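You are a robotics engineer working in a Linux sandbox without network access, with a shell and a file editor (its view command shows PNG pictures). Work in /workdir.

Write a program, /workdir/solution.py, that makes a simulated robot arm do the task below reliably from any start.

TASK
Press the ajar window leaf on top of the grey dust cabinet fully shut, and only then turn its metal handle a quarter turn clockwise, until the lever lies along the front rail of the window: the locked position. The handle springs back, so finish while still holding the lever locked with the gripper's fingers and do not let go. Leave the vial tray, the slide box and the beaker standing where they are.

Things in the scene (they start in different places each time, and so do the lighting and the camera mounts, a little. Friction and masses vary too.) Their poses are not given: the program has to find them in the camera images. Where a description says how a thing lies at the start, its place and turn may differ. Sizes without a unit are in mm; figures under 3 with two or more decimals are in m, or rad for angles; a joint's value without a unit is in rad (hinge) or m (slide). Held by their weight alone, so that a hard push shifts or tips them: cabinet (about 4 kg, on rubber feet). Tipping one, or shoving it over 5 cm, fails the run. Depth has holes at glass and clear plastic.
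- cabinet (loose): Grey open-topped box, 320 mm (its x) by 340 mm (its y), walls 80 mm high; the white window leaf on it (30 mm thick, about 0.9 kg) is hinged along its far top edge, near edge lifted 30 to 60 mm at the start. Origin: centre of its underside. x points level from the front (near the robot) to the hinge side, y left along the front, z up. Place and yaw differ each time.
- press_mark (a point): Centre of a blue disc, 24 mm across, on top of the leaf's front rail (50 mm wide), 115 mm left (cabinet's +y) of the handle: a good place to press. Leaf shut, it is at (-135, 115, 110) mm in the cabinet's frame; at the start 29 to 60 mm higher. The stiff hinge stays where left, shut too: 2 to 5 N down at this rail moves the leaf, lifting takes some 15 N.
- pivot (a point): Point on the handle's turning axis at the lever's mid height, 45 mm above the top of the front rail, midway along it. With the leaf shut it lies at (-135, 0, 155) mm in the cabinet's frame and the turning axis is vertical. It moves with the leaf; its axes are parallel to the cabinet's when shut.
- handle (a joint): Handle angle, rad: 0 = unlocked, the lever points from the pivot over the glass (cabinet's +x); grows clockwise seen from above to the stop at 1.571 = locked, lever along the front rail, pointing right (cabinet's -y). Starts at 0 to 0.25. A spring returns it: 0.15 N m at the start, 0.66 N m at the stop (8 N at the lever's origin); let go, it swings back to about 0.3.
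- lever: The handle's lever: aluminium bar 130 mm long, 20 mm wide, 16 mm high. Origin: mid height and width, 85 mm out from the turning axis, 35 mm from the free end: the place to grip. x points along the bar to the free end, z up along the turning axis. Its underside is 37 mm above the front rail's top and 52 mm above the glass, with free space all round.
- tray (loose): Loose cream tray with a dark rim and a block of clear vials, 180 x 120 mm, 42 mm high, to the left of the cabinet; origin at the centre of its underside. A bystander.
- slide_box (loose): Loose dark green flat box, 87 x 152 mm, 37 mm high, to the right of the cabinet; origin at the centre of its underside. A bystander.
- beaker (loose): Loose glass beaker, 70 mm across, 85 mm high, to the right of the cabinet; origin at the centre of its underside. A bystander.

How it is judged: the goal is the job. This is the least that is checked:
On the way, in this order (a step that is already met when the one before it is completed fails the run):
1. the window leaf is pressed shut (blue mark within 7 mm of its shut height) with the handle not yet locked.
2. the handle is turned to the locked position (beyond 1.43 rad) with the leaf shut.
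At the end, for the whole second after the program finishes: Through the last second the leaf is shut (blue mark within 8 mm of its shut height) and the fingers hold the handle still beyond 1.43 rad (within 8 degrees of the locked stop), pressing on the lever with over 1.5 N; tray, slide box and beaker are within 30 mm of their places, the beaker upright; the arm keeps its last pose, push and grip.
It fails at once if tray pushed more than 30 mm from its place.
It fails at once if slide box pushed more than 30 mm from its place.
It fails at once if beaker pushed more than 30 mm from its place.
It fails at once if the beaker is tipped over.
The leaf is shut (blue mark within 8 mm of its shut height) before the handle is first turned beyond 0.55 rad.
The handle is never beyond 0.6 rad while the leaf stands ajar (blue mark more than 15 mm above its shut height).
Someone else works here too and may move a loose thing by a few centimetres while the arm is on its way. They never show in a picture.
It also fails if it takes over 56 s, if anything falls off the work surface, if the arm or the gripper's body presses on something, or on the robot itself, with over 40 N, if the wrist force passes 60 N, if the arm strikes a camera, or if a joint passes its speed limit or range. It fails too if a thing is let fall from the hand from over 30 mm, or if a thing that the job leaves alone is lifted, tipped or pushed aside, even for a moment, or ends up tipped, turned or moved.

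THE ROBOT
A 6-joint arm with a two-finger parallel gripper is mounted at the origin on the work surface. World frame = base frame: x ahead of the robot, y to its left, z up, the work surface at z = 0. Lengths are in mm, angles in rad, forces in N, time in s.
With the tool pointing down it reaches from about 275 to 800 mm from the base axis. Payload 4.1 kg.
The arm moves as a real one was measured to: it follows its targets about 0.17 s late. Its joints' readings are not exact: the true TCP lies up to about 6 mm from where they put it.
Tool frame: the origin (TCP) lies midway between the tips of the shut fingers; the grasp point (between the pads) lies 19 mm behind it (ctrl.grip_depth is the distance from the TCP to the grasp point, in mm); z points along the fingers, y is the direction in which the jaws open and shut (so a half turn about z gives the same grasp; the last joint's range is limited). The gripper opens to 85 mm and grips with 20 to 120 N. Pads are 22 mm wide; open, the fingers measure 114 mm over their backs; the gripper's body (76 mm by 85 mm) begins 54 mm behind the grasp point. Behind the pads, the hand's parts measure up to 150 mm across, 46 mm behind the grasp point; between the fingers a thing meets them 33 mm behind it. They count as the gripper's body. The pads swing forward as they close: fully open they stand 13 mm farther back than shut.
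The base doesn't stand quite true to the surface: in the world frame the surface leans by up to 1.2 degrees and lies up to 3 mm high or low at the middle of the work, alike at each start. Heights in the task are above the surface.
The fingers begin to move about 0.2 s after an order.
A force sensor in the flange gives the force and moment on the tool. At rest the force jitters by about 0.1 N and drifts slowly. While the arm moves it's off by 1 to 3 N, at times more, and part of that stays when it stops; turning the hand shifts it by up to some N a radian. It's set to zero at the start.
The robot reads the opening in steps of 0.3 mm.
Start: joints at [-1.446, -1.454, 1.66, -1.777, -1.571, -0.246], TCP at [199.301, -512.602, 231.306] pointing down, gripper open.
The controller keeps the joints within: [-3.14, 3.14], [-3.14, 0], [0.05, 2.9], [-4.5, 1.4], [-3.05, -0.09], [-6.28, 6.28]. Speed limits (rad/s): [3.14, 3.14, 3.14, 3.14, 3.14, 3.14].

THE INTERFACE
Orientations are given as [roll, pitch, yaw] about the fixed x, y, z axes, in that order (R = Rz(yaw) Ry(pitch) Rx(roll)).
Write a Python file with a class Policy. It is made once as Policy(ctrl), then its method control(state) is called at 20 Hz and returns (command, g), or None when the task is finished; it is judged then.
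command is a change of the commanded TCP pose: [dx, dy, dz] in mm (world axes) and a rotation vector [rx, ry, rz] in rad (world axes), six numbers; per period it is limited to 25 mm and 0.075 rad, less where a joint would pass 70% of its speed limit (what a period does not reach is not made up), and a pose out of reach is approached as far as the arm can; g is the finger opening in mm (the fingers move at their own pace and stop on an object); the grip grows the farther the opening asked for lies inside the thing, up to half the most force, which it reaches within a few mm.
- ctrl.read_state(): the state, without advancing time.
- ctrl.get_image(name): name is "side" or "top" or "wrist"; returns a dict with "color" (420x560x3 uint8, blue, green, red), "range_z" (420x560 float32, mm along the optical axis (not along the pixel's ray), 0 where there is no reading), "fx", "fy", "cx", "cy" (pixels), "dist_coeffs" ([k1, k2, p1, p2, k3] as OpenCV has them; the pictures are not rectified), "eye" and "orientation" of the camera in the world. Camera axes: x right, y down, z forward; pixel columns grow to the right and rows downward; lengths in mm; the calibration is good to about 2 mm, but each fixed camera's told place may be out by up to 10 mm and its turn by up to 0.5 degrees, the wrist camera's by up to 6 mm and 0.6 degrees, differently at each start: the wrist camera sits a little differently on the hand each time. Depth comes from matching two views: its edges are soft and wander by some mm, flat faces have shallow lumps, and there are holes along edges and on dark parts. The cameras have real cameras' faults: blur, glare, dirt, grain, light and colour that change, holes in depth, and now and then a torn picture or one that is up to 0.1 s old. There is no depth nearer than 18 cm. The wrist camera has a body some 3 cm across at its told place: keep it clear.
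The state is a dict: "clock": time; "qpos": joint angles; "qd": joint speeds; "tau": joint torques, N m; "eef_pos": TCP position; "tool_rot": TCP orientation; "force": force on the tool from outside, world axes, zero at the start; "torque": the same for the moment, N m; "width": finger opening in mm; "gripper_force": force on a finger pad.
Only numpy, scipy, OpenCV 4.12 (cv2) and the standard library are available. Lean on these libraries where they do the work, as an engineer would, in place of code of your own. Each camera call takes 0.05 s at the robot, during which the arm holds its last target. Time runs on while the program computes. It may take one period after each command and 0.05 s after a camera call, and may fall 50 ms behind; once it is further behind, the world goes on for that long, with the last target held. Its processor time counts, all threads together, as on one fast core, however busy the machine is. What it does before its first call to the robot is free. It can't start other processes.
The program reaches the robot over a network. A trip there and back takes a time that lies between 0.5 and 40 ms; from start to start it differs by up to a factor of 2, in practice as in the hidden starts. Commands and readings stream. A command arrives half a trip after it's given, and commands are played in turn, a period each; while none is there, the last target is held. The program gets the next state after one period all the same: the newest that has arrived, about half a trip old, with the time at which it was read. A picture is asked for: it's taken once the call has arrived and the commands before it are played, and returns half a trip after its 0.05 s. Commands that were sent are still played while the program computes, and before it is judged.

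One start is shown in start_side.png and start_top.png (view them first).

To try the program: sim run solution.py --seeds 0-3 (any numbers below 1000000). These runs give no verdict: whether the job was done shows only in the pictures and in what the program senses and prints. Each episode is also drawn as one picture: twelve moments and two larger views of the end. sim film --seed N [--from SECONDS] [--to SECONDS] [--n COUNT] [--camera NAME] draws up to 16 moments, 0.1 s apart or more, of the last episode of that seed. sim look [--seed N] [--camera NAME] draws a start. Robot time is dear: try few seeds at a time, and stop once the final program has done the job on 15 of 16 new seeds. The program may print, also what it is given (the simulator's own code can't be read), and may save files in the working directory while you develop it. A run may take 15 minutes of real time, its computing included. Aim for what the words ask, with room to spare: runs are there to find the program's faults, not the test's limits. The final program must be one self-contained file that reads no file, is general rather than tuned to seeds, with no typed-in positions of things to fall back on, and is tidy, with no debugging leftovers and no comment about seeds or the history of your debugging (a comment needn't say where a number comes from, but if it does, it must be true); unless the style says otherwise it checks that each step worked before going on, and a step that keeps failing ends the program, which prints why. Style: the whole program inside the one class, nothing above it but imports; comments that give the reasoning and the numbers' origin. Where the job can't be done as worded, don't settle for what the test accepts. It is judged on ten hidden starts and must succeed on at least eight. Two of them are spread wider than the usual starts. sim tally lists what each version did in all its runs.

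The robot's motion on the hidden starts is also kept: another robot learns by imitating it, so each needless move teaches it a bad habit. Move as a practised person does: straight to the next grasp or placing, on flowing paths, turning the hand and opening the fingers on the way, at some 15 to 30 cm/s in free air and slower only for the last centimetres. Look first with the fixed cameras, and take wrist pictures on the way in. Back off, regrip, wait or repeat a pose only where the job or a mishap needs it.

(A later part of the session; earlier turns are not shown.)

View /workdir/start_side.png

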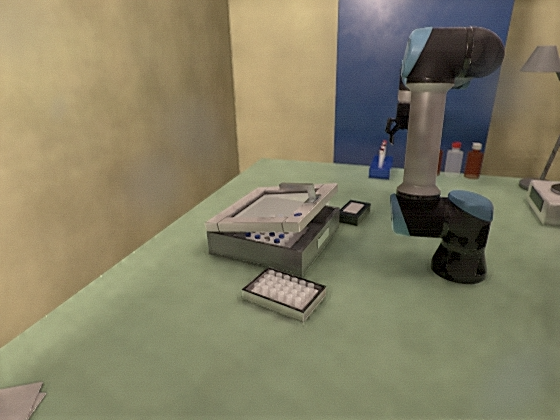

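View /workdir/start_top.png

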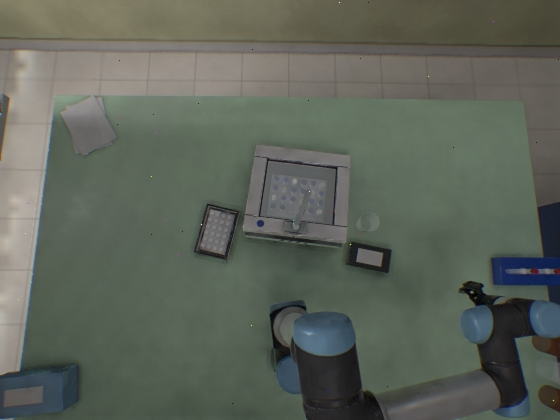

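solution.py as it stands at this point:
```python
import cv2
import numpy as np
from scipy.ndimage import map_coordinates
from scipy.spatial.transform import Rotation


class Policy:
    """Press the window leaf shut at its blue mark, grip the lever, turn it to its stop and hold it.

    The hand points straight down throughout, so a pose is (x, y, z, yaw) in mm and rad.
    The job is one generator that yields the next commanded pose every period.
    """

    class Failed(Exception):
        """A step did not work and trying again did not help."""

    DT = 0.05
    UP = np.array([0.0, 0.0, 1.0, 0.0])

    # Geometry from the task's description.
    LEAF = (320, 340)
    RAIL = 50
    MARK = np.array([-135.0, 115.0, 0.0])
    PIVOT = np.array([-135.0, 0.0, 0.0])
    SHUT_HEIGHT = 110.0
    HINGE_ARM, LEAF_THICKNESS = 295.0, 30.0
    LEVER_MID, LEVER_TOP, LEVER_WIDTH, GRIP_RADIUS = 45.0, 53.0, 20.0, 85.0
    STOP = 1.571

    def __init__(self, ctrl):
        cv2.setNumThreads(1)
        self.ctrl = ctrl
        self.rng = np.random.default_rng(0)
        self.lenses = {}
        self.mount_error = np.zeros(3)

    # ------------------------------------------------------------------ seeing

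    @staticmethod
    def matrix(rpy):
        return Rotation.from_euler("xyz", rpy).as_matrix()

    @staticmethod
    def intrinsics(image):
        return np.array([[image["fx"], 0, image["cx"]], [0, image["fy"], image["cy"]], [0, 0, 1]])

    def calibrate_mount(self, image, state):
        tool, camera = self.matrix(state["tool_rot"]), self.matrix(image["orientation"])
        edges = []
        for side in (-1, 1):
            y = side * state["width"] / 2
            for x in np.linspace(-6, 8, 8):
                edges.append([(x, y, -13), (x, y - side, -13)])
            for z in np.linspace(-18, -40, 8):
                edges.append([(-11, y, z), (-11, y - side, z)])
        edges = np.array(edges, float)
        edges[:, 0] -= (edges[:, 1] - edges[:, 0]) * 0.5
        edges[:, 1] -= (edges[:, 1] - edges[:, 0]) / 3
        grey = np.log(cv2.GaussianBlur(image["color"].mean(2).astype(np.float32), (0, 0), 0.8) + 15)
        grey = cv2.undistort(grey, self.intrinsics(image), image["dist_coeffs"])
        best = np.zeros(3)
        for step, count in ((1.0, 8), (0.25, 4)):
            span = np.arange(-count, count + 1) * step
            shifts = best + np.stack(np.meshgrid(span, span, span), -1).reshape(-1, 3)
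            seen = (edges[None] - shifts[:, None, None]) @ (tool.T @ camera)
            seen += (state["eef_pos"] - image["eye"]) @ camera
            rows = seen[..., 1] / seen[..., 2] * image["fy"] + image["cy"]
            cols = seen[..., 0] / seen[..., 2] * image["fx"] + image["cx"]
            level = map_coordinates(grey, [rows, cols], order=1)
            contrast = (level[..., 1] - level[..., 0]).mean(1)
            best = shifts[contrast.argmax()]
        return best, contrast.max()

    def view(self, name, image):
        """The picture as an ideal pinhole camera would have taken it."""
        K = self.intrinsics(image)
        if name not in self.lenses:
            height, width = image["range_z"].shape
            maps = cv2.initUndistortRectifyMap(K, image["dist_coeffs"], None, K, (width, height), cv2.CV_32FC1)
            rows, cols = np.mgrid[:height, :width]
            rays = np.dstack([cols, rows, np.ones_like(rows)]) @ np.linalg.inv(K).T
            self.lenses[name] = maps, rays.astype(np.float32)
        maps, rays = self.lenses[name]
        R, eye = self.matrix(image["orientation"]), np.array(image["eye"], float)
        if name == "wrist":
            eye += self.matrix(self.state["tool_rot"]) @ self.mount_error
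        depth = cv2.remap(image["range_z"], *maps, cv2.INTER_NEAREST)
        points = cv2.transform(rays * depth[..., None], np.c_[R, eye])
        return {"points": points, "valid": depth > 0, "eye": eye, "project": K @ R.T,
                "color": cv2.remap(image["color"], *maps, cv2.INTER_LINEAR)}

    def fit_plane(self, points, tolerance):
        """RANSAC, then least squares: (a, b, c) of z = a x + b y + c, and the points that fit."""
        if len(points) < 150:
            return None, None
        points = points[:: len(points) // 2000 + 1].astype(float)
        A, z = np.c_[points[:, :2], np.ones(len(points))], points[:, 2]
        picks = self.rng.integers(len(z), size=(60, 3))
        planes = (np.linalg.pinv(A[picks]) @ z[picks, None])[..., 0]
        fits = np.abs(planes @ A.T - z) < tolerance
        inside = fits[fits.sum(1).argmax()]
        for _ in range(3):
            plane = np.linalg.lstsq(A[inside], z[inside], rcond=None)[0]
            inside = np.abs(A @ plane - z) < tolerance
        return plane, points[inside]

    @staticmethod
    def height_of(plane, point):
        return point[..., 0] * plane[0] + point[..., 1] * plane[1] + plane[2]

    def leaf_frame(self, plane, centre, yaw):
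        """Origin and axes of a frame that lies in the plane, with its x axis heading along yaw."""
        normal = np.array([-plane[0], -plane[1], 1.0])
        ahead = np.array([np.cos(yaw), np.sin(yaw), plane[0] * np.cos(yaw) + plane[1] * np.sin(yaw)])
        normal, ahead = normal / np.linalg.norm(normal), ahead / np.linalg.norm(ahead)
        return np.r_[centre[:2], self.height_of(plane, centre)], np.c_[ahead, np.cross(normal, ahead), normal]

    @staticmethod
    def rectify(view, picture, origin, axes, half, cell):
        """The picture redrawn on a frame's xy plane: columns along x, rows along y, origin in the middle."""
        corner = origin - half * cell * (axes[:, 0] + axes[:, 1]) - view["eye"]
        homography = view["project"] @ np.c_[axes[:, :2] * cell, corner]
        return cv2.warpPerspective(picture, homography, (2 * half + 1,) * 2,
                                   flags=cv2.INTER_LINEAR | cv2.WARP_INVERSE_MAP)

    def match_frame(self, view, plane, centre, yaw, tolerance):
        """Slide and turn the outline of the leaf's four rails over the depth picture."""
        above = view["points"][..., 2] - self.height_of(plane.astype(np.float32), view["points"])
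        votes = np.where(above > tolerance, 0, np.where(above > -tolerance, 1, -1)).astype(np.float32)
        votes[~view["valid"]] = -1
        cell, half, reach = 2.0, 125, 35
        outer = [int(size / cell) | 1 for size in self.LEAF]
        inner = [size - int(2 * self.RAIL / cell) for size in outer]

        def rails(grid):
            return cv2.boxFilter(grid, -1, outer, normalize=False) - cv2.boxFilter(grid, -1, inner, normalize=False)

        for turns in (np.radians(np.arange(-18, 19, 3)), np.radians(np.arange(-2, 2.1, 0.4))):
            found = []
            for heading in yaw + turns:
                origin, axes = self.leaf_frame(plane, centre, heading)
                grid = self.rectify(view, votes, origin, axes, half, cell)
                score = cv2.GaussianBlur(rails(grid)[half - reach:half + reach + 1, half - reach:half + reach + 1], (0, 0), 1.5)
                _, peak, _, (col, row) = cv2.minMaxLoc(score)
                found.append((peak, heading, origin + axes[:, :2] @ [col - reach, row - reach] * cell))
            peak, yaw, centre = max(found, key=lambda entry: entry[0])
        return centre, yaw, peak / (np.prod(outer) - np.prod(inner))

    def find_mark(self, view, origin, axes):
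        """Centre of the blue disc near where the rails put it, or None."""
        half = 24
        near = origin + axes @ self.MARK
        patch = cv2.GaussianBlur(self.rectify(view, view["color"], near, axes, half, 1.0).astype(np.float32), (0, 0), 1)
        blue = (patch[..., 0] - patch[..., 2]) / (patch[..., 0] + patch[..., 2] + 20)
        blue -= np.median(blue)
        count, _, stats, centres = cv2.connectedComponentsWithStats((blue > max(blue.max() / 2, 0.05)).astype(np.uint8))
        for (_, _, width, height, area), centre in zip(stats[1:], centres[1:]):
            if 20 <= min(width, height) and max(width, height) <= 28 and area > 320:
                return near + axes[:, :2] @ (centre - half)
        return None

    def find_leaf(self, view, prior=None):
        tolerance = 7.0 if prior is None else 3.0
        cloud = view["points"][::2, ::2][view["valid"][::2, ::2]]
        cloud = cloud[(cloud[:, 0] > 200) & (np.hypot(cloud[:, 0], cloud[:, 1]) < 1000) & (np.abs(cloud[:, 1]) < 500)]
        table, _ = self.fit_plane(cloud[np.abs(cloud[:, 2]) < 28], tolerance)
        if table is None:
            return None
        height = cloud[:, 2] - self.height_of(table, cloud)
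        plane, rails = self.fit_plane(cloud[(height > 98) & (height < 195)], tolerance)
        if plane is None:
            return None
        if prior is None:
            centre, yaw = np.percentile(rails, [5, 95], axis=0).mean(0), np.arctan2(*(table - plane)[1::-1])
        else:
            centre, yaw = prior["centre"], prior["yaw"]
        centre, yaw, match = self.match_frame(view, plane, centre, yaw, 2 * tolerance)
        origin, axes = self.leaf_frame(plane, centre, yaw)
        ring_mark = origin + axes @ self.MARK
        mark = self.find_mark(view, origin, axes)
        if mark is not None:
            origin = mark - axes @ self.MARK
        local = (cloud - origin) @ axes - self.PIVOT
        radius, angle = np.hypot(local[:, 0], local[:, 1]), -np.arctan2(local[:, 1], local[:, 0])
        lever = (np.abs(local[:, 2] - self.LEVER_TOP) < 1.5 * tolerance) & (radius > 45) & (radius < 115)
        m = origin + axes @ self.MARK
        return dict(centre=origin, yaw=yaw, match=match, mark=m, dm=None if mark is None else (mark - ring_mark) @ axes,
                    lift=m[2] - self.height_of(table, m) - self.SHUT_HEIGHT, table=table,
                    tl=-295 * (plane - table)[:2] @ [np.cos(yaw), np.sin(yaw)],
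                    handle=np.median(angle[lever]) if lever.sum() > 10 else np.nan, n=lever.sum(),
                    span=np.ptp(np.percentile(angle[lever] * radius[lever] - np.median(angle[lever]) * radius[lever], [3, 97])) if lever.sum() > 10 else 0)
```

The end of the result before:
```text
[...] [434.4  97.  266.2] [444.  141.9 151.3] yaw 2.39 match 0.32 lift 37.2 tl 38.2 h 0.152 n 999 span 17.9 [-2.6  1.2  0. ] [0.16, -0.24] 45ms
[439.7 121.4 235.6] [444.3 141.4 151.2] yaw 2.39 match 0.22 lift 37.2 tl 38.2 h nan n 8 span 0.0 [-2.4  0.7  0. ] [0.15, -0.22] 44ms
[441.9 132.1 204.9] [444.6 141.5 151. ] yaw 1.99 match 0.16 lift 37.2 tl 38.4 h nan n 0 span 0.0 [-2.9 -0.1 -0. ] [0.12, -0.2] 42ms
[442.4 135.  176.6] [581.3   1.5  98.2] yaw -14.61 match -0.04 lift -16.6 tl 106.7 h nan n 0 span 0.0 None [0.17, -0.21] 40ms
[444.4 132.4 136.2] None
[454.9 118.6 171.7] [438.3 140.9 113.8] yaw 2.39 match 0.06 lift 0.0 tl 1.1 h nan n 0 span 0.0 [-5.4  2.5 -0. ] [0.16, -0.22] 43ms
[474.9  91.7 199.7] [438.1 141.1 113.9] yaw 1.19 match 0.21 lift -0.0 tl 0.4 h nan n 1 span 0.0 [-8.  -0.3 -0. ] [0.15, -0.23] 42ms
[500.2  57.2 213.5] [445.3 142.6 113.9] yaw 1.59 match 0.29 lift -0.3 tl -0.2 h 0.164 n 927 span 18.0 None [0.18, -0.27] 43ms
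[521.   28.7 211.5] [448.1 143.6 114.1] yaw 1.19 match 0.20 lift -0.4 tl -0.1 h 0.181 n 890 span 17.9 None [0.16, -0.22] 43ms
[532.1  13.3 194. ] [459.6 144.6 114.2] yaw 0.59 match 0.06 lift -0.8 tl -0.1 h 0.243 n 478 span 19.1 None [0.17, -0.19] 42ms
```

```bash
cd /workdir; cat > t2.py <<'E'
import pickle,time,numpy as np,cv2
from solution import Policy
T=[];M=[]
for k in range(2):
    log,pics=pickle.load(open(f'data/q_{k}.pkl','rb'));p=Policy(None)
    d=pickle.load(open(f'data/p_{k}.pkl','rb'));p.mount_error=p.calibrate_mount(d['wrist'],d['st'])[0]
    pr=p.find_leaf(p.view('top',pics[0]));row=[]
    for im in pics[2:7]:
        p.state=im['st2'];v=p.view('wrist',im);f=p.find_leaf(v,pr)
        P=v['points'][v['valid']];pl,_=p.fit_plane(P[(P[:,2]>105)&(P[:,2]<190)],3)
        o,A=p.leaf_frame(pl,f['centre'],f['yaw'])
        L=(P-o)@A-p.PIVOT;h=[.135,.16][k]
        a=L[:,0]*np.cos(h)-L[:,1]*np.sin(h);b=L[:,0]*np.sin(h)+L[:,1]*np.cos(h)
        m=(a>45)&(a<115)&(abs(b)<25)&(L[:,2]>20)
        I=np.full((300,400,3),255,np.uint8)
        for y,z in zip(b[m],L[m,2]): cv2.circle(I,(int(200-y*8),int(300-(z-25)*8)),1,(0,0,0))
        cv2.rectangle(I,(120,300-28*8),(280,300-12*8),(0,0,255))
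        col=p.rectify(v,v['color'],o+A@[-75,0,53],A,200,.5)[:,:400]
        row.append(np.vstack([I,col]))
    T.append(np.hstack(row))
for k in range(6):
    d=pickle.load(open(f'data/p_{k}.pkl','rb'));p=Policy(None)
    v=p.view('top',d['top']);f=p.find_leaf(v)
    o,A=p.leaf_frame(np.array([0,0,f['mark'][2]]),f['mark'],f['yaw'])
    M.append(cv2.resize(p.rectify(v,v['color'],o,A,24,1.),(333,333)))
M=np.hstack(M);M=cv2.resize(M,(2000,333))
cv2.imwrite('a.png',np.vstack(T+[M]))
E
python3 t2.py
```

View /workdir/a.png

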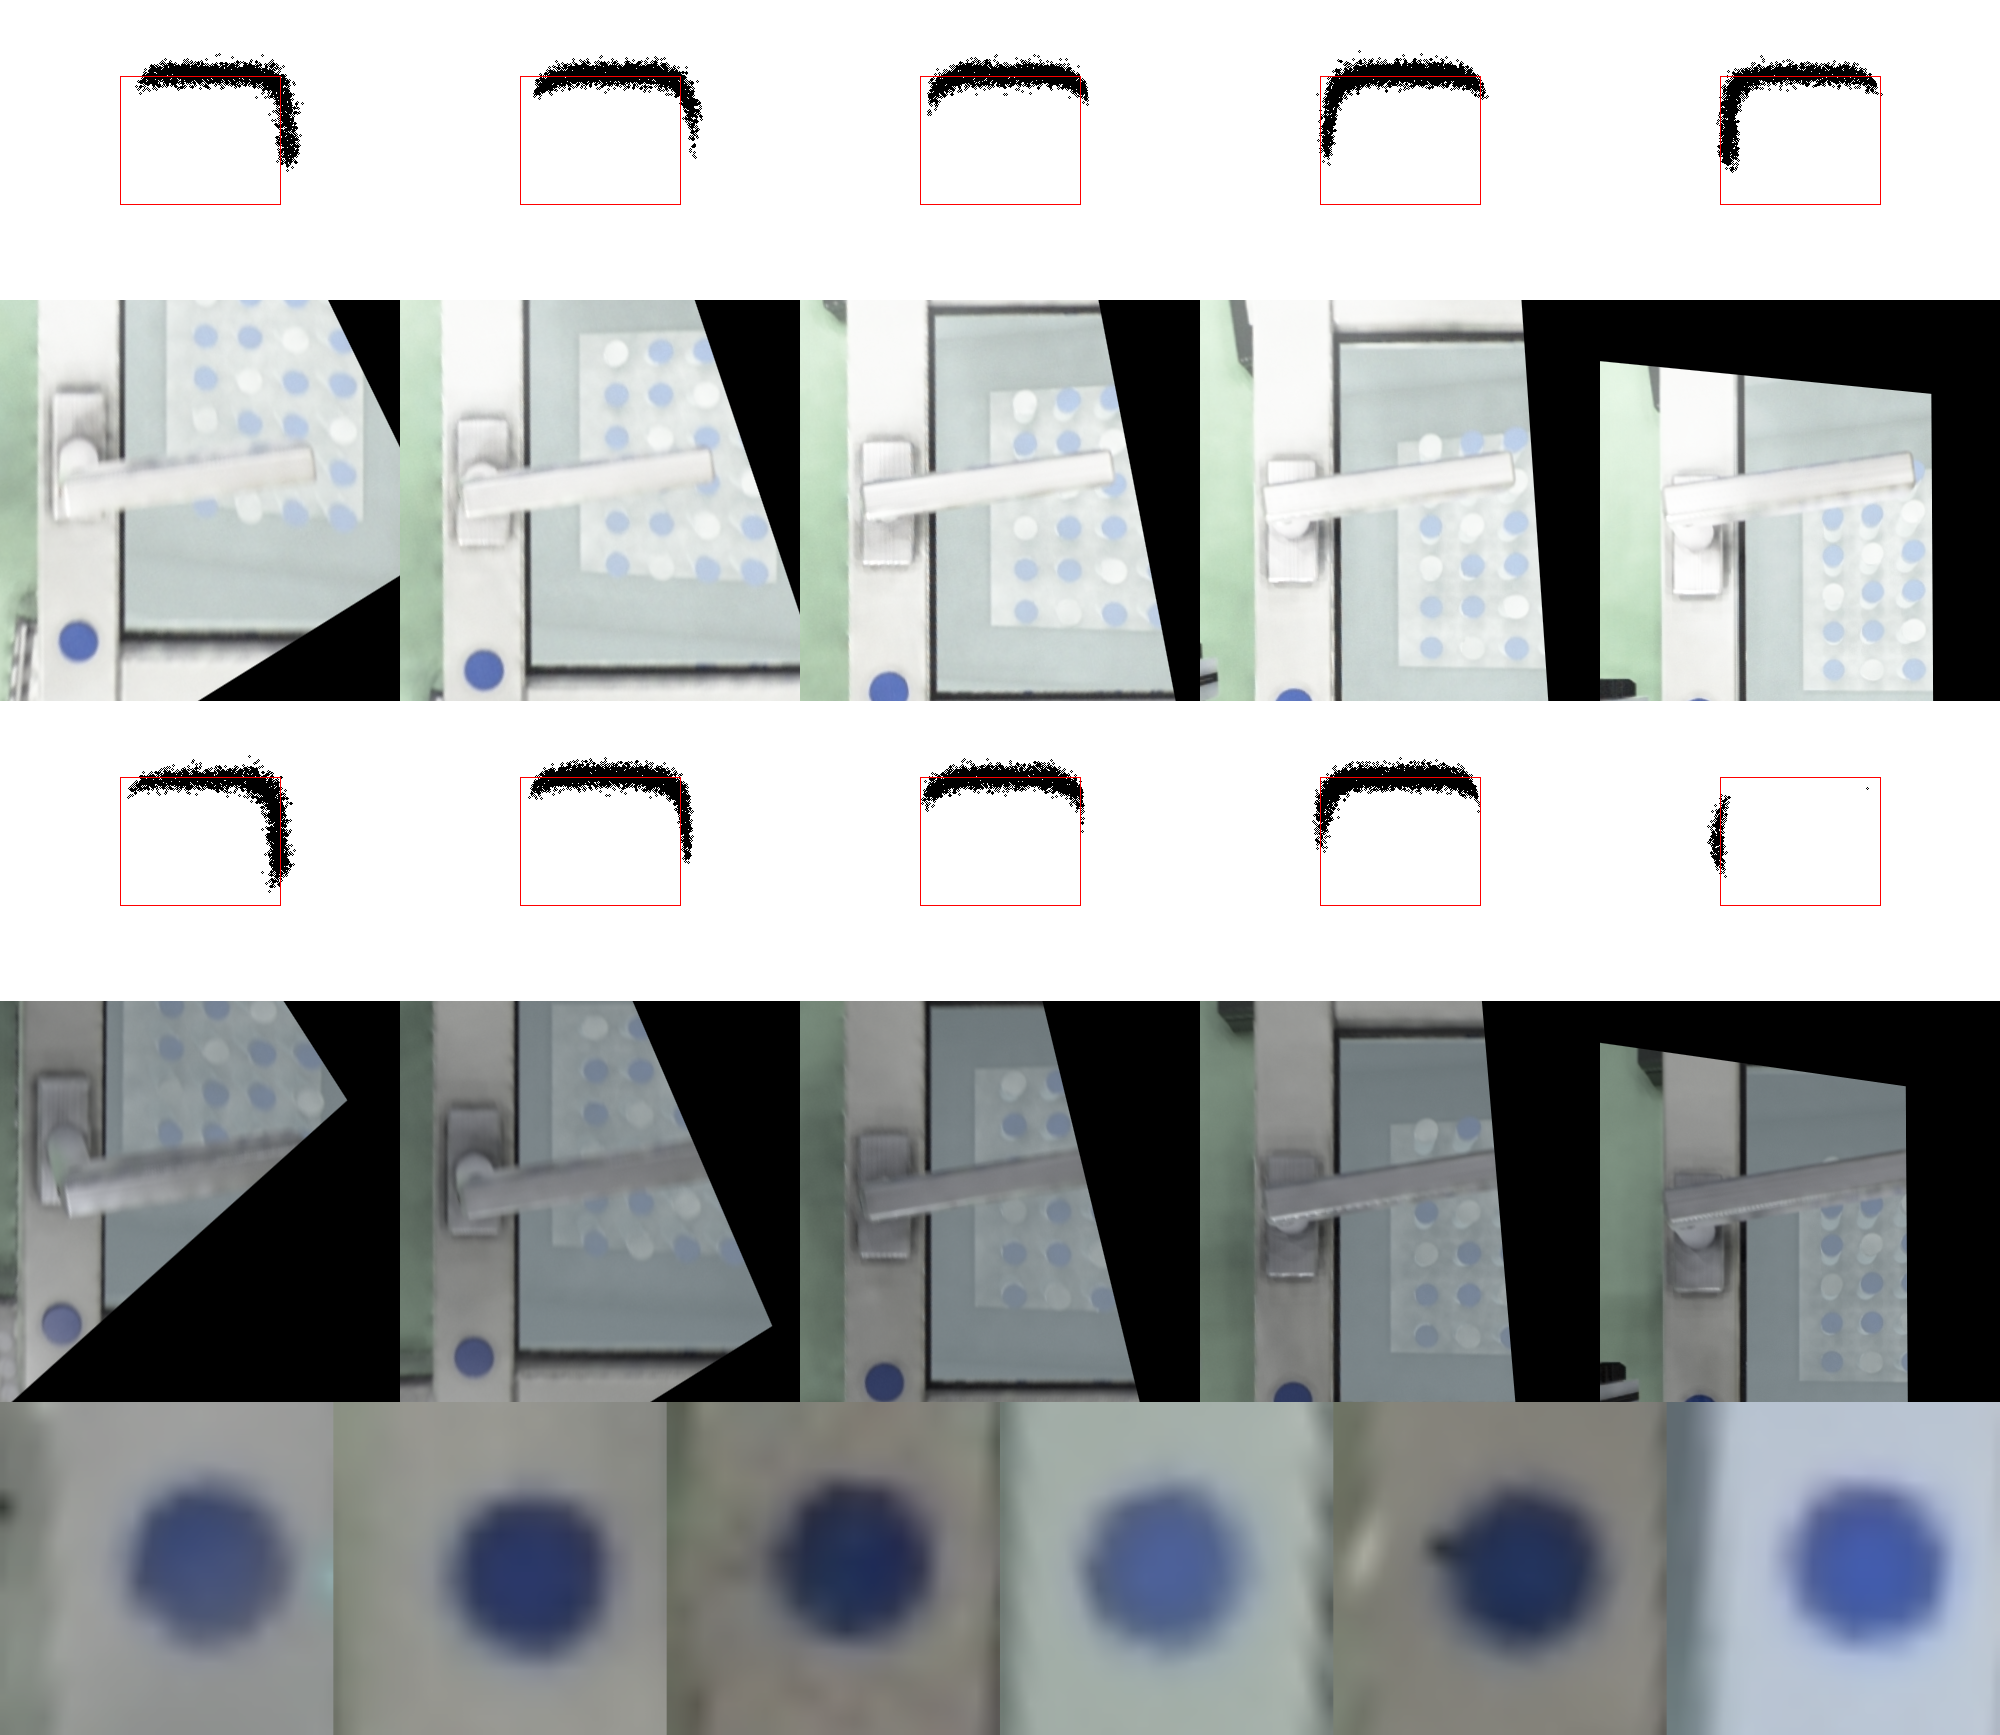

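```bash
cd /workdir; cat > solution.py <<'E'
import cv2
import numpy as np
from scipy.ndimage import map_coordinates
from scipy.spatial.transform import Rotation


class Policy:
    """Press the window leaf shut at its blue mark, grip the lever, turn it to its stop and hold it.

    The hand points straight down throughout, so a pose is (x, y, z, yaw) in mm and rad.
    The job is one generator that yields the next commanded pose every period.
    """

    class Mishap(Exception):
        """A step did not work; the message says why."""

    DT = 0.05
    UP = np.array([0.0, 0.0, 1.0, 0.0])
    ATTEMPTS = 3

    # Geometry from the task's description. MARK and PIVOT are measured from the middle of the
    # leaf's top face, the lever's heights from that face.
    LEAF, RAIL = (320, 340), 50
    MARK = np.array([-135.0, 115.0, 0.0])
    PIVOT = np.array([-135.0, 0.0, 0.0])
    SHUT_HEIGHT = 110.0
    HINGE_TO_MARK, LEAF_THICKNESS = 295.0, 30.0
    LEVER_MID, LEVER_TOP, LEVER_WIDTH, GRIP_RADIUS = 45.0, 53.0, 20.0, 85.0
    STOP = 1.571

    # Openings: 15 mm of room on each side of the lever on the way down, then a moderate grip.
    OPEN, GRIP = 50.0, 18.0
    # Distance from the force sensor to the grasp point, from the ratio of moment to force in contact.
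    SENSOR_ARM = 243.0

    def __init__(self, ctrl):
        cv2.setNumThreads(1)
        self.ctrl = ctrl
        self.rng = np.random.default_rng(0)
        self.lenses = {}
        self.mount_error = np.zeros(3)
        self.leaf = None
        self.state = self.pose = None
        self.velocity = np.zeros(3)
        self.speed = 0.0
        self.opening = 85.0
        self.job = self.run()

    def control(self, state):
        if self.state is None:
            self.pose = np.r_[state["eef_pos"], state["tool_rot"][2]]
        elif state["clock"] > self.state["clock"]:
            self.velocity = (state["eef_pos"] - self.state["eef_pos"]) / (state["clock"] - self.state["clock"])
        self.state = state
        target = next(self.job, None)
        if target is None:
            return None
        # Stay inside the controller's limits per period, so that self.pose is what it has been told.
        step = target - self.pose
        step /= max(1.0, np.linalg.norm(step[:3]) / 24.0, abs(step[3]) / 0.072)
        self.pose = self.pose + step
        return np.r_[step[:3], 0.0, 0.0, step[3]], self.opening

    # ------------------------------------------------------------------ the job

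    def run(self):
        try:
            self.survey()
        except self.Mishap as mishap:
            print(f"Giving up: {mishap}.")
            return
        for attempt in range(self.ATTEMPTS):
            try:
                if attempt:
                    yield from self.back_off_and_look()
                if not attempt or self.leaf["lift"] > 3:
                    yield from self.approach_mark()
                    yield from self.press()
                yield from self.grip_lever()
                yield from self.turn()
                return
            except self.Mishap as mishap:
                print(f"Attempt {attempt + 1} failed at {self.state['clock']:.1f} s: {mishap}.")
        print("Giving up: the window is not locked.")

    def survey(self):
        """Before moving: find the leaf from above, and find how the wrist camera sits on the hand."""
        for name in ("top", "top", "top", "side", "side"):
            self.leaf = self.find_leaf(self.view(name), None)
            if self.leaf is not None:
                break
        else:
            raise self.Mishap("the fixed cameras do not show the window leaf")
        self.calibrate_mount()

    def approach_mark(self):
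        """One arc to just above the mark, shutting the fingers and taking wrist pictures on the way."""
        self.opening = 0.0
        goal = self.press_pose(self.leaf["lift"] + 12)
        # The arc passes some 130 mm over the leaf: well clear of the lever, and high enough for
        # the wrist camera to get depth on it.
        crest = self.pose + 0.55 * (goal - self.pose)
        crest[2] = max(goal[2] + 130, self.pose[2])
        # Pictures by distance still to go: an overview, one from above the handle, one coming down.
        looks, seen = [300, 200, 95], False
        for remaining in self.glide([crest, goal + 210 * self.UP], lambda: self.press_pose(self.leaf["lift"] + 12), 280, 80):
            if looks and remaining + 0.2 * self.speed < looks[0]:
                looks.pop(0)
                seen = (yield from self.look_in_passing()) or seen
            else:
                yield self.target
        if not seen:
            raise self.Mishap("the wrist camera did not show the leaf on the way in")

    def press(self):
        """Follow the mark down its arc until the leaf is felt to land on the cabinet."""
        free = self.state["force"][2]
        lift = self.leaf["lift"] + 12
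        while lift > -8:
            # The landing is stiff (some 20 N/mm measured) and the arm answers 0.2 s late, so the
            # last 7 mm, which cover the error of the estimated height, go at 8 mm/s.
            self.speed = min(80.0, np.sqrt(8.0 ** 2 + 2 * 250 * max(lift - 8, 0)))
            lift -= self.speed * self.DT
            yield self.press_pose(lift)
            # The hinge takes up to 5 N, and the first touch adds about 3 N for a moment.
            if self.state["force"][2] - free > (9 if lift < 6 else 15):
                break
        else:
            raise self.Mishap("the leaf was not felt to land")
        gap = self.state["eef_pos"][2] - self.press_pose(0)[2]
        print(f"Leaf landed {gap:+.1f} mm from its expected height.")
        if gap > 7:
            raise self.Mishap(f"the press was blocked {gap:.0f} mm above the shut height")
        self.leaf.update(mark=self.press_pose(0)[:3], lift=0.0)
        # Drop the 0.2 s of travel that is still on order, so that the force stops growing.
        self.speed = 60.0
        yield np.r_[self.pose[:2], self.state["eef_pos"][2] + 2, self.pose[3]]

    def grip_lever(self):
        """Hop over to the lever, opening the fingers and checking the leaf on the way, and grip it."""
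        self.opening = self.OPEN
        rail, free = self.leaf["mark"][2], None
        # The hop peaks near 100 mm above the rail, so that the fingers cross the lever with room to spare.
        rise = np.r_[self.pose[:2], rail + 105, self.pose[3]]
        goal = self.lever_pose(self.leaf["handle"])
        looked = False
        for remaining in self.glide([rise, goal + 115 * self.UP], lambda: self.lever_pose(self.leaf["handle"]), 200, 25):
            if not looked and self.state["eef_pos"][2] > rail + 42:
                # From here the rail is far enough for depth and the mark is not yet behind a finger.
                looked = True
                yield from self.look_in_passing()
                free = self.state["force"][2]
                if self.leaf["lift"] > 4:
                    raise self.Mishap(f"the leaf still stands {self.leaf['lift']:.0f} mm ajar")
            else:
                yield self.target
            if looked and self.state["force"][2] - free > 10:
                raise self.Mishap("a finger met something on the way down to the lever")
        # The fingers start 0.2 s late, which is the time the arm needs to arrive.
        self.opening = self.GRIP
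        samples = []
        for _ in range(24):
            yield self.pose
            if self.state["width"] > self.LEVER_WIDTH + 12:
                samples.append(np.r_[self.state["force"], self.state["torque"]])
            if self.holding():
                self.unloaded = np.mean(samples[-3:], axis=0)
                return
        raise self.Mishap("the fingers did not find the lever")

    def turn(self):
        """Swing the lever to its stop, giving way to forces that do not turn it, and lean on the stop."""
        angle, rate, give = self.leaf["handle"], 0.0, np.zeros(4)
        spring = []
        while True:
            along, moment, upward = self.lever_load()
            if angle > self.STOP - 0.05:
                spring.append(moment)
                if moment - min(spring) > 0.2:
                    break
            if angle > self.STOP + 0.12:
                raise self.Mishap("the handle's stop was not felt")
            rate = min(rate + 3.0 * self.DT, 1.2, np.sqrt(0.07 ** 2 + 2 * 2.0 * max(self.STOP - 0.05 - angle, 0)))
            angle += rate * self.DT
            heading = self.state["tool_rot"][2]
            give[:3] += np.clip([along * np.cos(heading), along * np.sin(heading), upward - 2], -15, 15) * 0.25 * self.DT
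            yield self.lever_pose(angle) + give
        print(f"Stop felt at {self.leaf['yaw'] - self.state['tool_rot'][2]:.3f} rad.")
        for _ in range(20):
            yield self.pose

    def back_off_and_look(self):
        self.opening = self.OPEN
        goal = self.press_pose(self.leaf["lift"] + 130)
        rise = np.r_[self.pose[:2], goal[2], self.pose[3]]
        self.speed = 40.0
        for _ in self.glide([rise, rise], lambda: goal, 180, 20):
            yield self.target
        for _ in range(6):
            yield self.pose
        self.look()

    # ------------------------------------------------------------------ poses and motion

    def press_pose(self, lift):
        """The shut fingertips on the mark when it stands lift above its shut height."""
        leaf = self.leaf

        def setback(height):
            # The hinge is on the leaf's underside, so lifting draws the mark towards it.
            tilt = np.clip(height, 0, max(leaf["lift"], 0)) / self.HINGE_TO_MARK
            return self.HINGE_TO_MARK * (1 - np.cos(tilt)) + self.LEAF_THICKNESS * np.sin(tilt)

        shift = setback(lift) - setback(leaf["lift"])
        offset = [shift * np.cos(leaf["yaw"]), shift * np.sin(leaf["yaw"]), lift - leaf["lift"]]
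        # The hand already heads along the lever, so it need not turn between pressing and gripping.
        return np.r_[leaf["mark"] + offset, leaf["yaw"] - leaf["handle"]]

    def lever_pose(self, angle):
        """The pads on the lever's place to grip, with the leaf shut and the handle at this angle."""
        origin, axes = self.leaf_frame(self.leaf["table"], self.leaf["mark"], self.leaf["yaw"])
        grip = self.PIVOT - self.MARK + [self.GRIP_RADIUS * np.cos(angle), -self.GRIP_RADIUS * np.sin(angle), self.LEVER_MID]
        return np.r_[self.press_pose(0)[:3] + axes @ grip, self.leaf["yaw"] - angle] - self.ctrl.grip_depth * self.UP

    def glide(self, handles, goal, top_speed, end_speed):
        """Step self.target along a cubic Bezier curve to goal(), yielding the distance left.

        Each step cuts off the part travelled. When a picture changes the goal, only the far half
        of what is left moves with it, so the path bends without a kink.
        """
        curve = np.array([self.pose, *handles, goal()])
        u = np.linspace(0, 1, 60)[:, None]
        basis = np.hstack([(1 - u) ** 3, 3 * u * (1 - u) ** 2, 3 * u ** 2 * (1 - u), u ** 3])
        self.stride = 1.0
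        remaining = np.inf
        while remaining > 0:
            curve[2:] += goal() - curve[3]
            # A turn of the hand counts as 100 mm a radian.
            lengths = np.r_[0, np.cumsum(np.linalg.norm(np.diff(basis @ curve, axis=0) * [1, 1, 1, 100], axis=1))]
            self.speed = min(top_speed, self.speed + 700 * self.DT, np.sqrt(end_speed ** 2 + 2 * 350 * lengths[-1]))
            step, self.stride = self.speed * self.DT * self.stride, 1.0
            cut = np.interp(step, lengths, u[:, 0])
            for order in (3, 2, 1):
                curve[:order] += cut * (curve[1:order + 1] - curve[:order])
            self.target, remaining = curve[0].copy(), lengths[-1] - step
            yield remaining

    def look_in_passing(self):
        """Take a wrist picture during a glide. The target stands still for a period meanwhile;
        a longer step after it makes up for that, and the arm's lag smooths it over."""
        yield self.target
        self.stride = 1.6
        return self.look()

    def holding(self):
        return abs(self.state["width"] - self.LEVER_WIDTH) < 3 and self.state["gripper_force"] > 5

    def lever_load(self):
        """What the lever does to the hand: force along it (N), moment against the turn (N m), force upward (N).

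        Level forces are taken from the sensor's moments: turning the hand shifts its force
        reading by several N, but the moment by the equal of about 1 N at the fingers.
        """
        load = np.r_[self.state["force"], self.state["torque"]] - self.unloaded
        fx, fy = np.array([-load[4], load[3]]) * 1000 / self.SENSOR_ARM
        cos, sin = np.cos(self.state["tool_rot"][2]), np.sin(self.state["tool_rot"][2])
        return fx * cos + fy * sin, (fy * cos - fx * sin) * self.GRIP_RADIUS / 1000 + load[5], load[2]

    # ------------------------------------------------------------------ seeing

    def look(self):
        """Update the leaf from a wrist picture; False if the picture does not show it."""
        old = self.leaf
        new = self.find_leaf(self.view("wrist"), old)
        if new is None:
            return False
        # A picture may be up to 0.1 s old, which shifts everything along the hand's velocity.
        shift = new["mark"] - old["mark"]
        age = np.clip(shift @ self.velocity / (self.velocity @ self.velocity + 1.0), 0, 0.1)
        if age > 0.025 and np.linalg.norm(shift - age * self.velocity) < 6:
            new["mark"] = new["mark"] - age * self.velocity
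        # Close pictures show less of the rails, so while the cabinet stays put its yaw is a mean
        # weighted by how much of them each picture showed.
        if np.linalg.norm(new["mark"] - old["mark"]) < 8 and abs(new["yaw"] - old["yaw"]) < 0.04:
            new["weight"] += old["weight"]
            new["yaw"] += (old["yaw"] - new["yaw"]) * old["weight"] / new["weight"]
        self.leaf = new
        return True

    @staticmethod
    def matrix(rpy):
        return Rotation.from_euler("xyz", rpy).as_matrix()

    @staticmethod
    def intrinsics(image):
        return np.array([[image["fx"], 0, image["cx"]], [0, image["fy"], image["cy"]], [0, 0, 1]])

    def calibrate_mount(self):
        """Find the shift of the wrist camera that puts the open pads' outline where its picture shows it.

        The camera may sit 6 mm from its told place; uncorrected, that would be the pivot's error too.
        """
        image = self.ctrl.get_image("wrist")
        tool, camera = self.matrix(self.state["tool_rot"]), self.matrix(image["orientation"])
        # Two edges of each dark pad stand against the table: its tip (13 mm back when open) and
        # its far side (11 mm from the middle). Sample 0.5 mm inside and outside of them.
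        outline = [(x, -13) for x in np.linspace(-6, 8, 8)] + [(-11, z) for z in np.linspace(-18, -40, 8)]
        pairs = np.array([[(x, side * (self.state["width"] / 2 + out), z) for out in (0.5, -0.5)]
                          for side in (-1, 1) for x, z in outline])
        grey = cv2.undistort(image["color"].mean(2).astype(np.float32), self.intrinsics(image), image["dist_coeffs"])
        grey = np.log(cv2.GaussianBlur(grey, (0, 0), 0.8) + 15)
        best = np.zeros(3)
        for step, count in ((1.0, 7), (0.25, 4)):
            span = np.arange(-count, count + 1) * step
            shifts = best + np.stack(np.meshgrid(span, span, span), -1).reshape(-1, 3)
            seen = (pairs.reshape(-1, 3) @ tool.T + self.state["eef_pos"] - image["eye"]) @ camera
            seen = seen - (shifts @ tool.T @ camera)[:, None]
            pixels = [seen[..., 1] / seen[..., 2] * image["fy"] + image["cy"],
                      seen[..., 0] / seen[..., 2] * image["fx"] + image["cx"]]
            level = map_coordinates(grey, pixels, order=1)
            contrast = (level[:, 1::2] - level[:, ::2]).mean(1)
            best = shifts[contrast.argmax()]
        print("mount", best, contrast.max())
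        if contrast.max() > 0.2 and np.linalg.norm(best) < 9:
            self.mount_error = best

    def view(self, name):
        """Take a picture and return it as an ideal pinhole camera would have, with its world points."""
        image = self.ctrl.get_image(name)
        K = self.intrinsics(image)
        if name not in self.lenses:
            height, width = image["range_z"].shape
            maps = cv2.initUndistortRectifyMap(K, image["dist_coeffs"], None, K, (width, height), cv2.CV_32FC1)
            rows, cols = np.mgrid[:height, :width]
            rays = np.dstack([(cols - K[0, 2]) / K[0, 0], (rows - K[1, 2]) / K[1, 1], np.ones(rows.shape)])
            self.lenses[name] = maps, rays.astype(np.float32)
        maps, rays = self.lenses[name]
        R, eye = self.matrix(image["orientation"]), np.array(image["eye"], float)
        if name == "wrist":
            eye += self.matrix(self.state["tool_rot"]) @ self.mount_error
        depth = cv2.remap(image["range_z"], *maps, cv2.INTER_NEAREST)
        return {"points": cv2.transform(rays * depth[..., None], np.c_[R, eye]), "valid": depth > 0,
                "color": cv2.remap(image["color"], *maps, cv2.INTER_LINEAR), "eye": eye, "project": K @ R.T}

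    def find_leaf(self, view, prior):
        """The leaf as one picture shows it, or None. Without a prior the picture is a fixed camera's."""
        # Depth scatters by about 2.5 mm from the fixed cameras and under 1 mm from the wrist.
        tolerance = 7.0 if prior is None else 3.0
        cloud = view["points"][::2, ::2][view["valid"][::2, ::2]]
        # Only what is ahead of the arm's base and not far beyond its reach can be the cabinet.
        cloud = cloud[(cloud[:, 0] > 200) & (np.hypot(cloud[:, 0], cloud[:, 1]) < 1000)]
        table, _ = self.fit_plane(cloud[np.abs(cloud[:, 2]) < 28], tolerance)
        if table is None:
            return None
        height = cloud[:, 2] - self.height_on(table, cloud) - self.SHUT_HEIGHT
        plane, rails = self.fit_plane(cloud[(height > -12) & (height < 85)], tolerance)
        if plane is None:
            return None
        slope = (table - plane)[:2]
        if prior is None:
            # The ajar leaf falls towards its hinge, which tells its front from its other sides.
            centre, yaw = np.percentile(rails, [10, 90], axis=0).mean(0), np.arctan2(slope[1], slope[0])
        else:
            origin, axes = self.leaf_frame(plane, prior["mark"], prior["yaw"])
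            centre, yaw = origin - axes @ self.MARK, prior["yaw"]
        centre, yaw, share = self.match_rails(view, plane, centre, yaw, 2 * tolerance)
        origin, axes = self.leaf_frame(plane, centre, yaw)
        mark = self.find_mark(view, origin + axes @ self.MARK, axes)
        if mark is None:
            # The rails alone place it within some 3 mm, if enough of them is in view.
            if share < 0.25:
                return None
            mark = origin + axes @ self.MARK
        lift = mark[2] - self.height_on(table, mark) - self.SHUT_HEIGHT
        if abs(lift - self.HINGE_TO_MARK * slope @ [np.cos(yaw), np.sin(yaw)]) > 3 * tolerance:
            return None
        handle = self.find_handle((cloud - mark) @ axes + self.MARK - self.PIVOT, tolerance, 12 if prior is None else 300)
        if handle is None:
            # The middle of its starting range is within 11 mm at the place to grip.
            handle = 0.125 if prior is None else prior["handle"]
        return {"mark": mark, "yaw": yaw, "lift": lift, "handle": handle, "table": table,
                "weight": 0.0 if prior is None else max(share, 0.02) ** 2}

    def fit_plane(self, points, tolerance):
        """RANSAC, then least squares: (a, b, c) of z = a x + b y + c, and the points that fit it."""
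        if len(points) < 150:
            return None, None
        points = points[::len(points) // 2000 + 1].astype(float)
        A, z = np.c_[points[:, :2], np.ones(len(points))], points[:, 2]
        picks = self.rng.integers(len(z), size=(80, 3))
        planes = (np.linalg.pinv(A[picks]) @ z[picks, None])[..., 0]
        fits = np.abs(planes @ A.T - z) < tolerance
        inside = fits[fits.sum(1).argmax()]
        for _ in range(3):
            plane = np.linalg.lstsq(A[inside], z[inside], rcond=None)[0]
            inside = np.abs(A @ plane - z) < tolerance
        return plane, points[inside]

    @staticmethod
    def height_on(plane, point):
        return point[..., 0] * plane[0] + point[..., 1] * plane[1] + plane[2]

    def leaf_frame(self, plane, centre, yaw):
        """Origin and axes of a frame that lies in the plane, its x axis heading along yaw."""
        normal = np.array([-plane[0], -plane[1], 1.0])
        ahead = np.array([np.cos(yaw), np.sin(yaw), plane[0] * np.cos(yaw) + plane[1] * np.sin(yaw)])
        normal, ahead = normal / np.linalg.norm(normal), ahead / np.linalg.norm(ahead)
        return np.r_[centre[:2], self.height_on(plane, centre)], np.c_[ahead, np.cross(normal, ahead), normal]

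    @staticmethod
    def rectify(view, picture, origin, axes, half, cell):
        """The picture redrawn on a frame's xy plane: columns along x, rows along y, origin in the middle."""
        corner = origin - half * cell * (axes[:, 0] + axes[:, 1]) - view["eye"]
        homography = view["project"] @ np.c_[axes[:, :2] * cell, corner]
        return cv2.warpPerspective(picture, homography, (2 * half + 1,) * 2,
                                   flags=cv2.INTER_LINEAR | cv2.WARP_INVERSE_MAP)

    def match_rails(self, view, plane, centre, yaw, tolerance):
        """Slide (70 mm) and turn (20 degrees) the outline of the leaf's four rails over the depth picture.

        A pixel in the leaf's plane votes for a rail there; one below it, or a hole (the glass),
        votes against; one above it hides the plane and abstains.
        Returns the leaf's centre, its yaw, and the net votes as a share of the rails' area.
        """
        above = view["points"][..., 2] - self.height_on(plane.astype(np.float32), view["points"])
        on_plane = view["valid"] & (np.abs(above) <= tolerance)
        votes = on_plane.astype(np.float32) - (~view["valid"] | (above < -tolerance))
        cell, half, reach = 2.0, 122, 35
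        outer = [int(size / cell) | 1 for size in self.LEAF]
        inner = [size - int(2 * self.RAIL / cell) for size in outer]
        middle = slice(half - reach, half + reach + 1)
        for turns in (np.arange(-18, 19, 3), np.arange(-2, 2.1, 0.4)):
            found = []
            for heading in yaw + np.radians(turns):
                origin, axes = self.leaf_frame(plane, centre, heading)
                grid = self.rectify(view, votes, origin, axes, half, cell)
                score = cv2.boxFilter(grid, -1, outer, normalize=False) - cv2.boxFilter(grid, -1, inner, normalize=False)
                _, peak, _, place = cv2.minMaxLoc(cv2.GaussianBlur(score[middle, middle], (0, 0), 1.5))
                found.append((peak, heading, origin + axes[:, :2] @ np.subtract(place, reach) * cell))
            peak, yaw, centre = max(found, key=lambda entry: entry[0])
        return centre, yaw, peak / (np.prod(outer) - np.prod(inner))

    def find_mark(self, view, near, axes):
        """Centre of the 24 mm blue disc close to where the rails put it, or None."""
        half = 26
        patch = cv2.GaussianBlur(self.rectify(view, view["color"], near, axes, half, 1.0).astype(np.float32), (0, 0), 1)
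        # Blue against red, less the rail's own tint, does not depend on the light.
        blue = (patch[..., 0] - patch[..., 2]) / (patch[..., 0] + patch[..., 2] + 20)
        blue -= np.median(blue)
        _, _, stats, centres = cv2.connectedComponentsWithStats((blue > max(0.4 * blue.max(), 0.05)).astype(np.uint8))
        for (_, _, width, height, area), centre in zip(stats[1:], centres[1:]):
            if 19 <= min(width, height) and max(width, height) <= 29 and area > 280:
                return near + axes[:, :2] @ (centre - half)
        return None

    def find_handle(self, points, tolerance, least):
        """The handle's angle from points given in the leaf's axes about the pivot's foot, or None."""
        radius, angle = np.hypot(points[:, 0], points[:, 1]), -np.arctan2(points[:, 1], points[:, 0])
        lever = (np.abs(points[:, 2] - self.LEVER_TOP) < 1.5 * tolerance) & (radius > 45) & (radius < 115)
        if lever.sum() < least:
            return None
        radius, angle = radius[lever], angle[lever]
        # The side that faces the camera draws the median towards it; the middle of the width does not move.
        rough = np.median(angle)
        left, right = np.percentile((angle - rough) * radius, [2, 98])
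        if abs(right - left - self.LEVER_WIDTH) > 1.5 * tolerance:
            return None
        return rough + (left + right) / 2 / radius.mean()
E
cat > dbg.py <<'E'
import sys,pickle,time,numpy as np,os
sys.path.insert(0,'/workdir')
import solution
np.set_printoptions(suppress=True,precision=1,linewidth=200)
class Wrap:
    def __init__(s,c): s.c=c; s.grip_depth=c.grip_depth; s.pics=[]; s.owner=None
    def read_state(s): return s.c.read_state()
    def get_image(s,n):
        im=s.c.get_image(n); s.pics.append(dict(im,name=n,st=s.owner.state,vel=s.owner.velocity)); return im
class Policy(solution.Policy):
    def __init__(s,c):
        w=Wrap(c); super().__init__(w); w.owner=s; s.log=[]
    def find_leaf(s,v,p):
        f=super().find_leaf(v,p)
        print('t %.2f'%s.state['clock'],s.state['eef_pos'],s.velocity.round(),None if f is None else (f['mark'],'yaw %.2f lift %.1f h %.3f w %.2f'%(np.degrees(f['yaw']),f['lift'],f['handle'],f['weight']**.5)))
        return f
    def control(s,st):
        r=super().control(st)
        s.log.append(dict(st,cmd=s.pose.copy(),g=s.opening,load=s.lever_load() if getattr(s,'unloaded',None) is not None else None,yaw=s.leaf and s.leaf['yaw']))
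        if r is None:
            m=s.leaf['mark'];n='r_%d_%d'%(m[0],m[1]);print(n)
            s.ctrl.get_image('wrist')
            pickle.dump((s.log,s.ctrl.pics),open(f'/workdir/data/{n}.pkl','wb'))
        return r
E
cat > lg.py <<'E'
import pickle,sys,numpy as np
np.set_printoptions(suppress=True,precision=1,linewidth=200)
log,pics=pickle.load(open(f'data/{sys.argv[1]}.pkl','rb'))
a,b=float(sys.argv[2]),float(sys.argv[3]);p=log[0]
for l in log:
    v=np.linalg.norm(l['eef_pos']-p['eef_pos'])/max(l['clock']-p['clock'],1e-3);p=l
    if a<=l['clock']<=b: print('%.2f'%l['clock'],l['cmd'][:3],l['eef_pos'],'v%3.0f'%v,'h %.3f %.3f'%(l['yaw']-l['cmd'][3],l['yaw']-l['tool_rot'][2]),l['force'],'Tz%.2f'%l['torque'][2],'w%.1f g%.1f'%(l['width'],l['gripper_force']),'' if l['load'] is None else np.round(l['load'],2).tolist())
E
sim run dbg.py --seeds 0,3
```

```text
seed 0: ran (11.77 s)
  peaks (forces smoothed over 0.04 s; joint_speed as a share of its limit): {'wrist_N': 21.27, 'joint_speed': 0.32}
  printed:
    t 0.00 [ 199.3 -512.6  231.3] [0. 0. 0.] (array([465.9,  -2.3, 167.4]), 'yaw -13.67 lift 55.1 h 0.131 w 0.00')
    mount [ 3.  -3.   2.5] 0.77883047
    t 1.86 [ 377.1 -174.2  311.5] [128. 244.  24.] (array([460.3,  -0.5, 168.9]), 'yaw -13.27 lift 54.7 h 0.175 w 0.25')
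    t 2.23 [418.7 -93.3 308.3] [121. 241. -45.] (array([460.2,  -1. , 168.6]), 'yaw -13.67 lift 54.6 h 0.151 w 0.35')
    t 2.58 [450.9 -24.8 264.8] [  68.  154. -199.] (array([460.1,  -2. , 168.2]), 'yaw -13.53 lift 54.8 h 0.132 w 0.24')
    Leaf landed +1.9 mm from its expected height.
    t 5.30 [456.4 -16.4 169.7] [ 36. -97. 163.] (array([449.7,  -0.3, 114.2]), 'yaw -13.93 lift 0.6 h 0.132 w 0.11')
    Stop felt at 1.588 rad.
    r_449_0
seed 3: ran (12.01 s)
  peaks (forces smoothed over 0.04 s; joint_speed as a share of its limit): {'wrist_N': 21.69, 'joint_speed': 0.32}
  printed:
    t 0.00 [ 199.3 -512.6  231.3] [0. 0. 0.] (array([445.3, 135.9, 151.2]), 'yaw 2.52 lift 35.5 h 0.176 w 0.00')
    mount [-0.8 -1.2  3.2] 0.91798687
    t 2.26 [376.1 -49.3 298.9] [ 98. 258.   3.] (array([444.3, 142.2, 151.6]), 'yaw 2.12 lift 37.1 h 0.181 w 0.22')
    t 2.62 [407.9  35.4 290.1] [ 94. 252. -56.] (array([444.3, 142.1, 151.6]), 'yaw 2.12 lift 37.3 h 0.164 w 0.32')
    t 3.03 [437.1 117.9 239.6] [  52.  157. -194.] (array([444.5, 141.9, 151.1]), 'yaw 2.12 lift 37.2 h 0.164 w 0.21')
    Leaf landed +0.4 mm from its expected height.
    t 5.69 [449.  127.3 168.8] [ 60. -83. 164.] (array([438.4, 141.1, 113.8]), 'yaw 2.92 lift 0.0 h 0.164 w 0.10')
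    Stop felt at 1.576 rad.
    r_438_141
seed 0 drawn, picture: /workdir/pics/film_10_0.png
seed 3 drawn, picture: /workdir/pics/film_10_3.png
2 run
```

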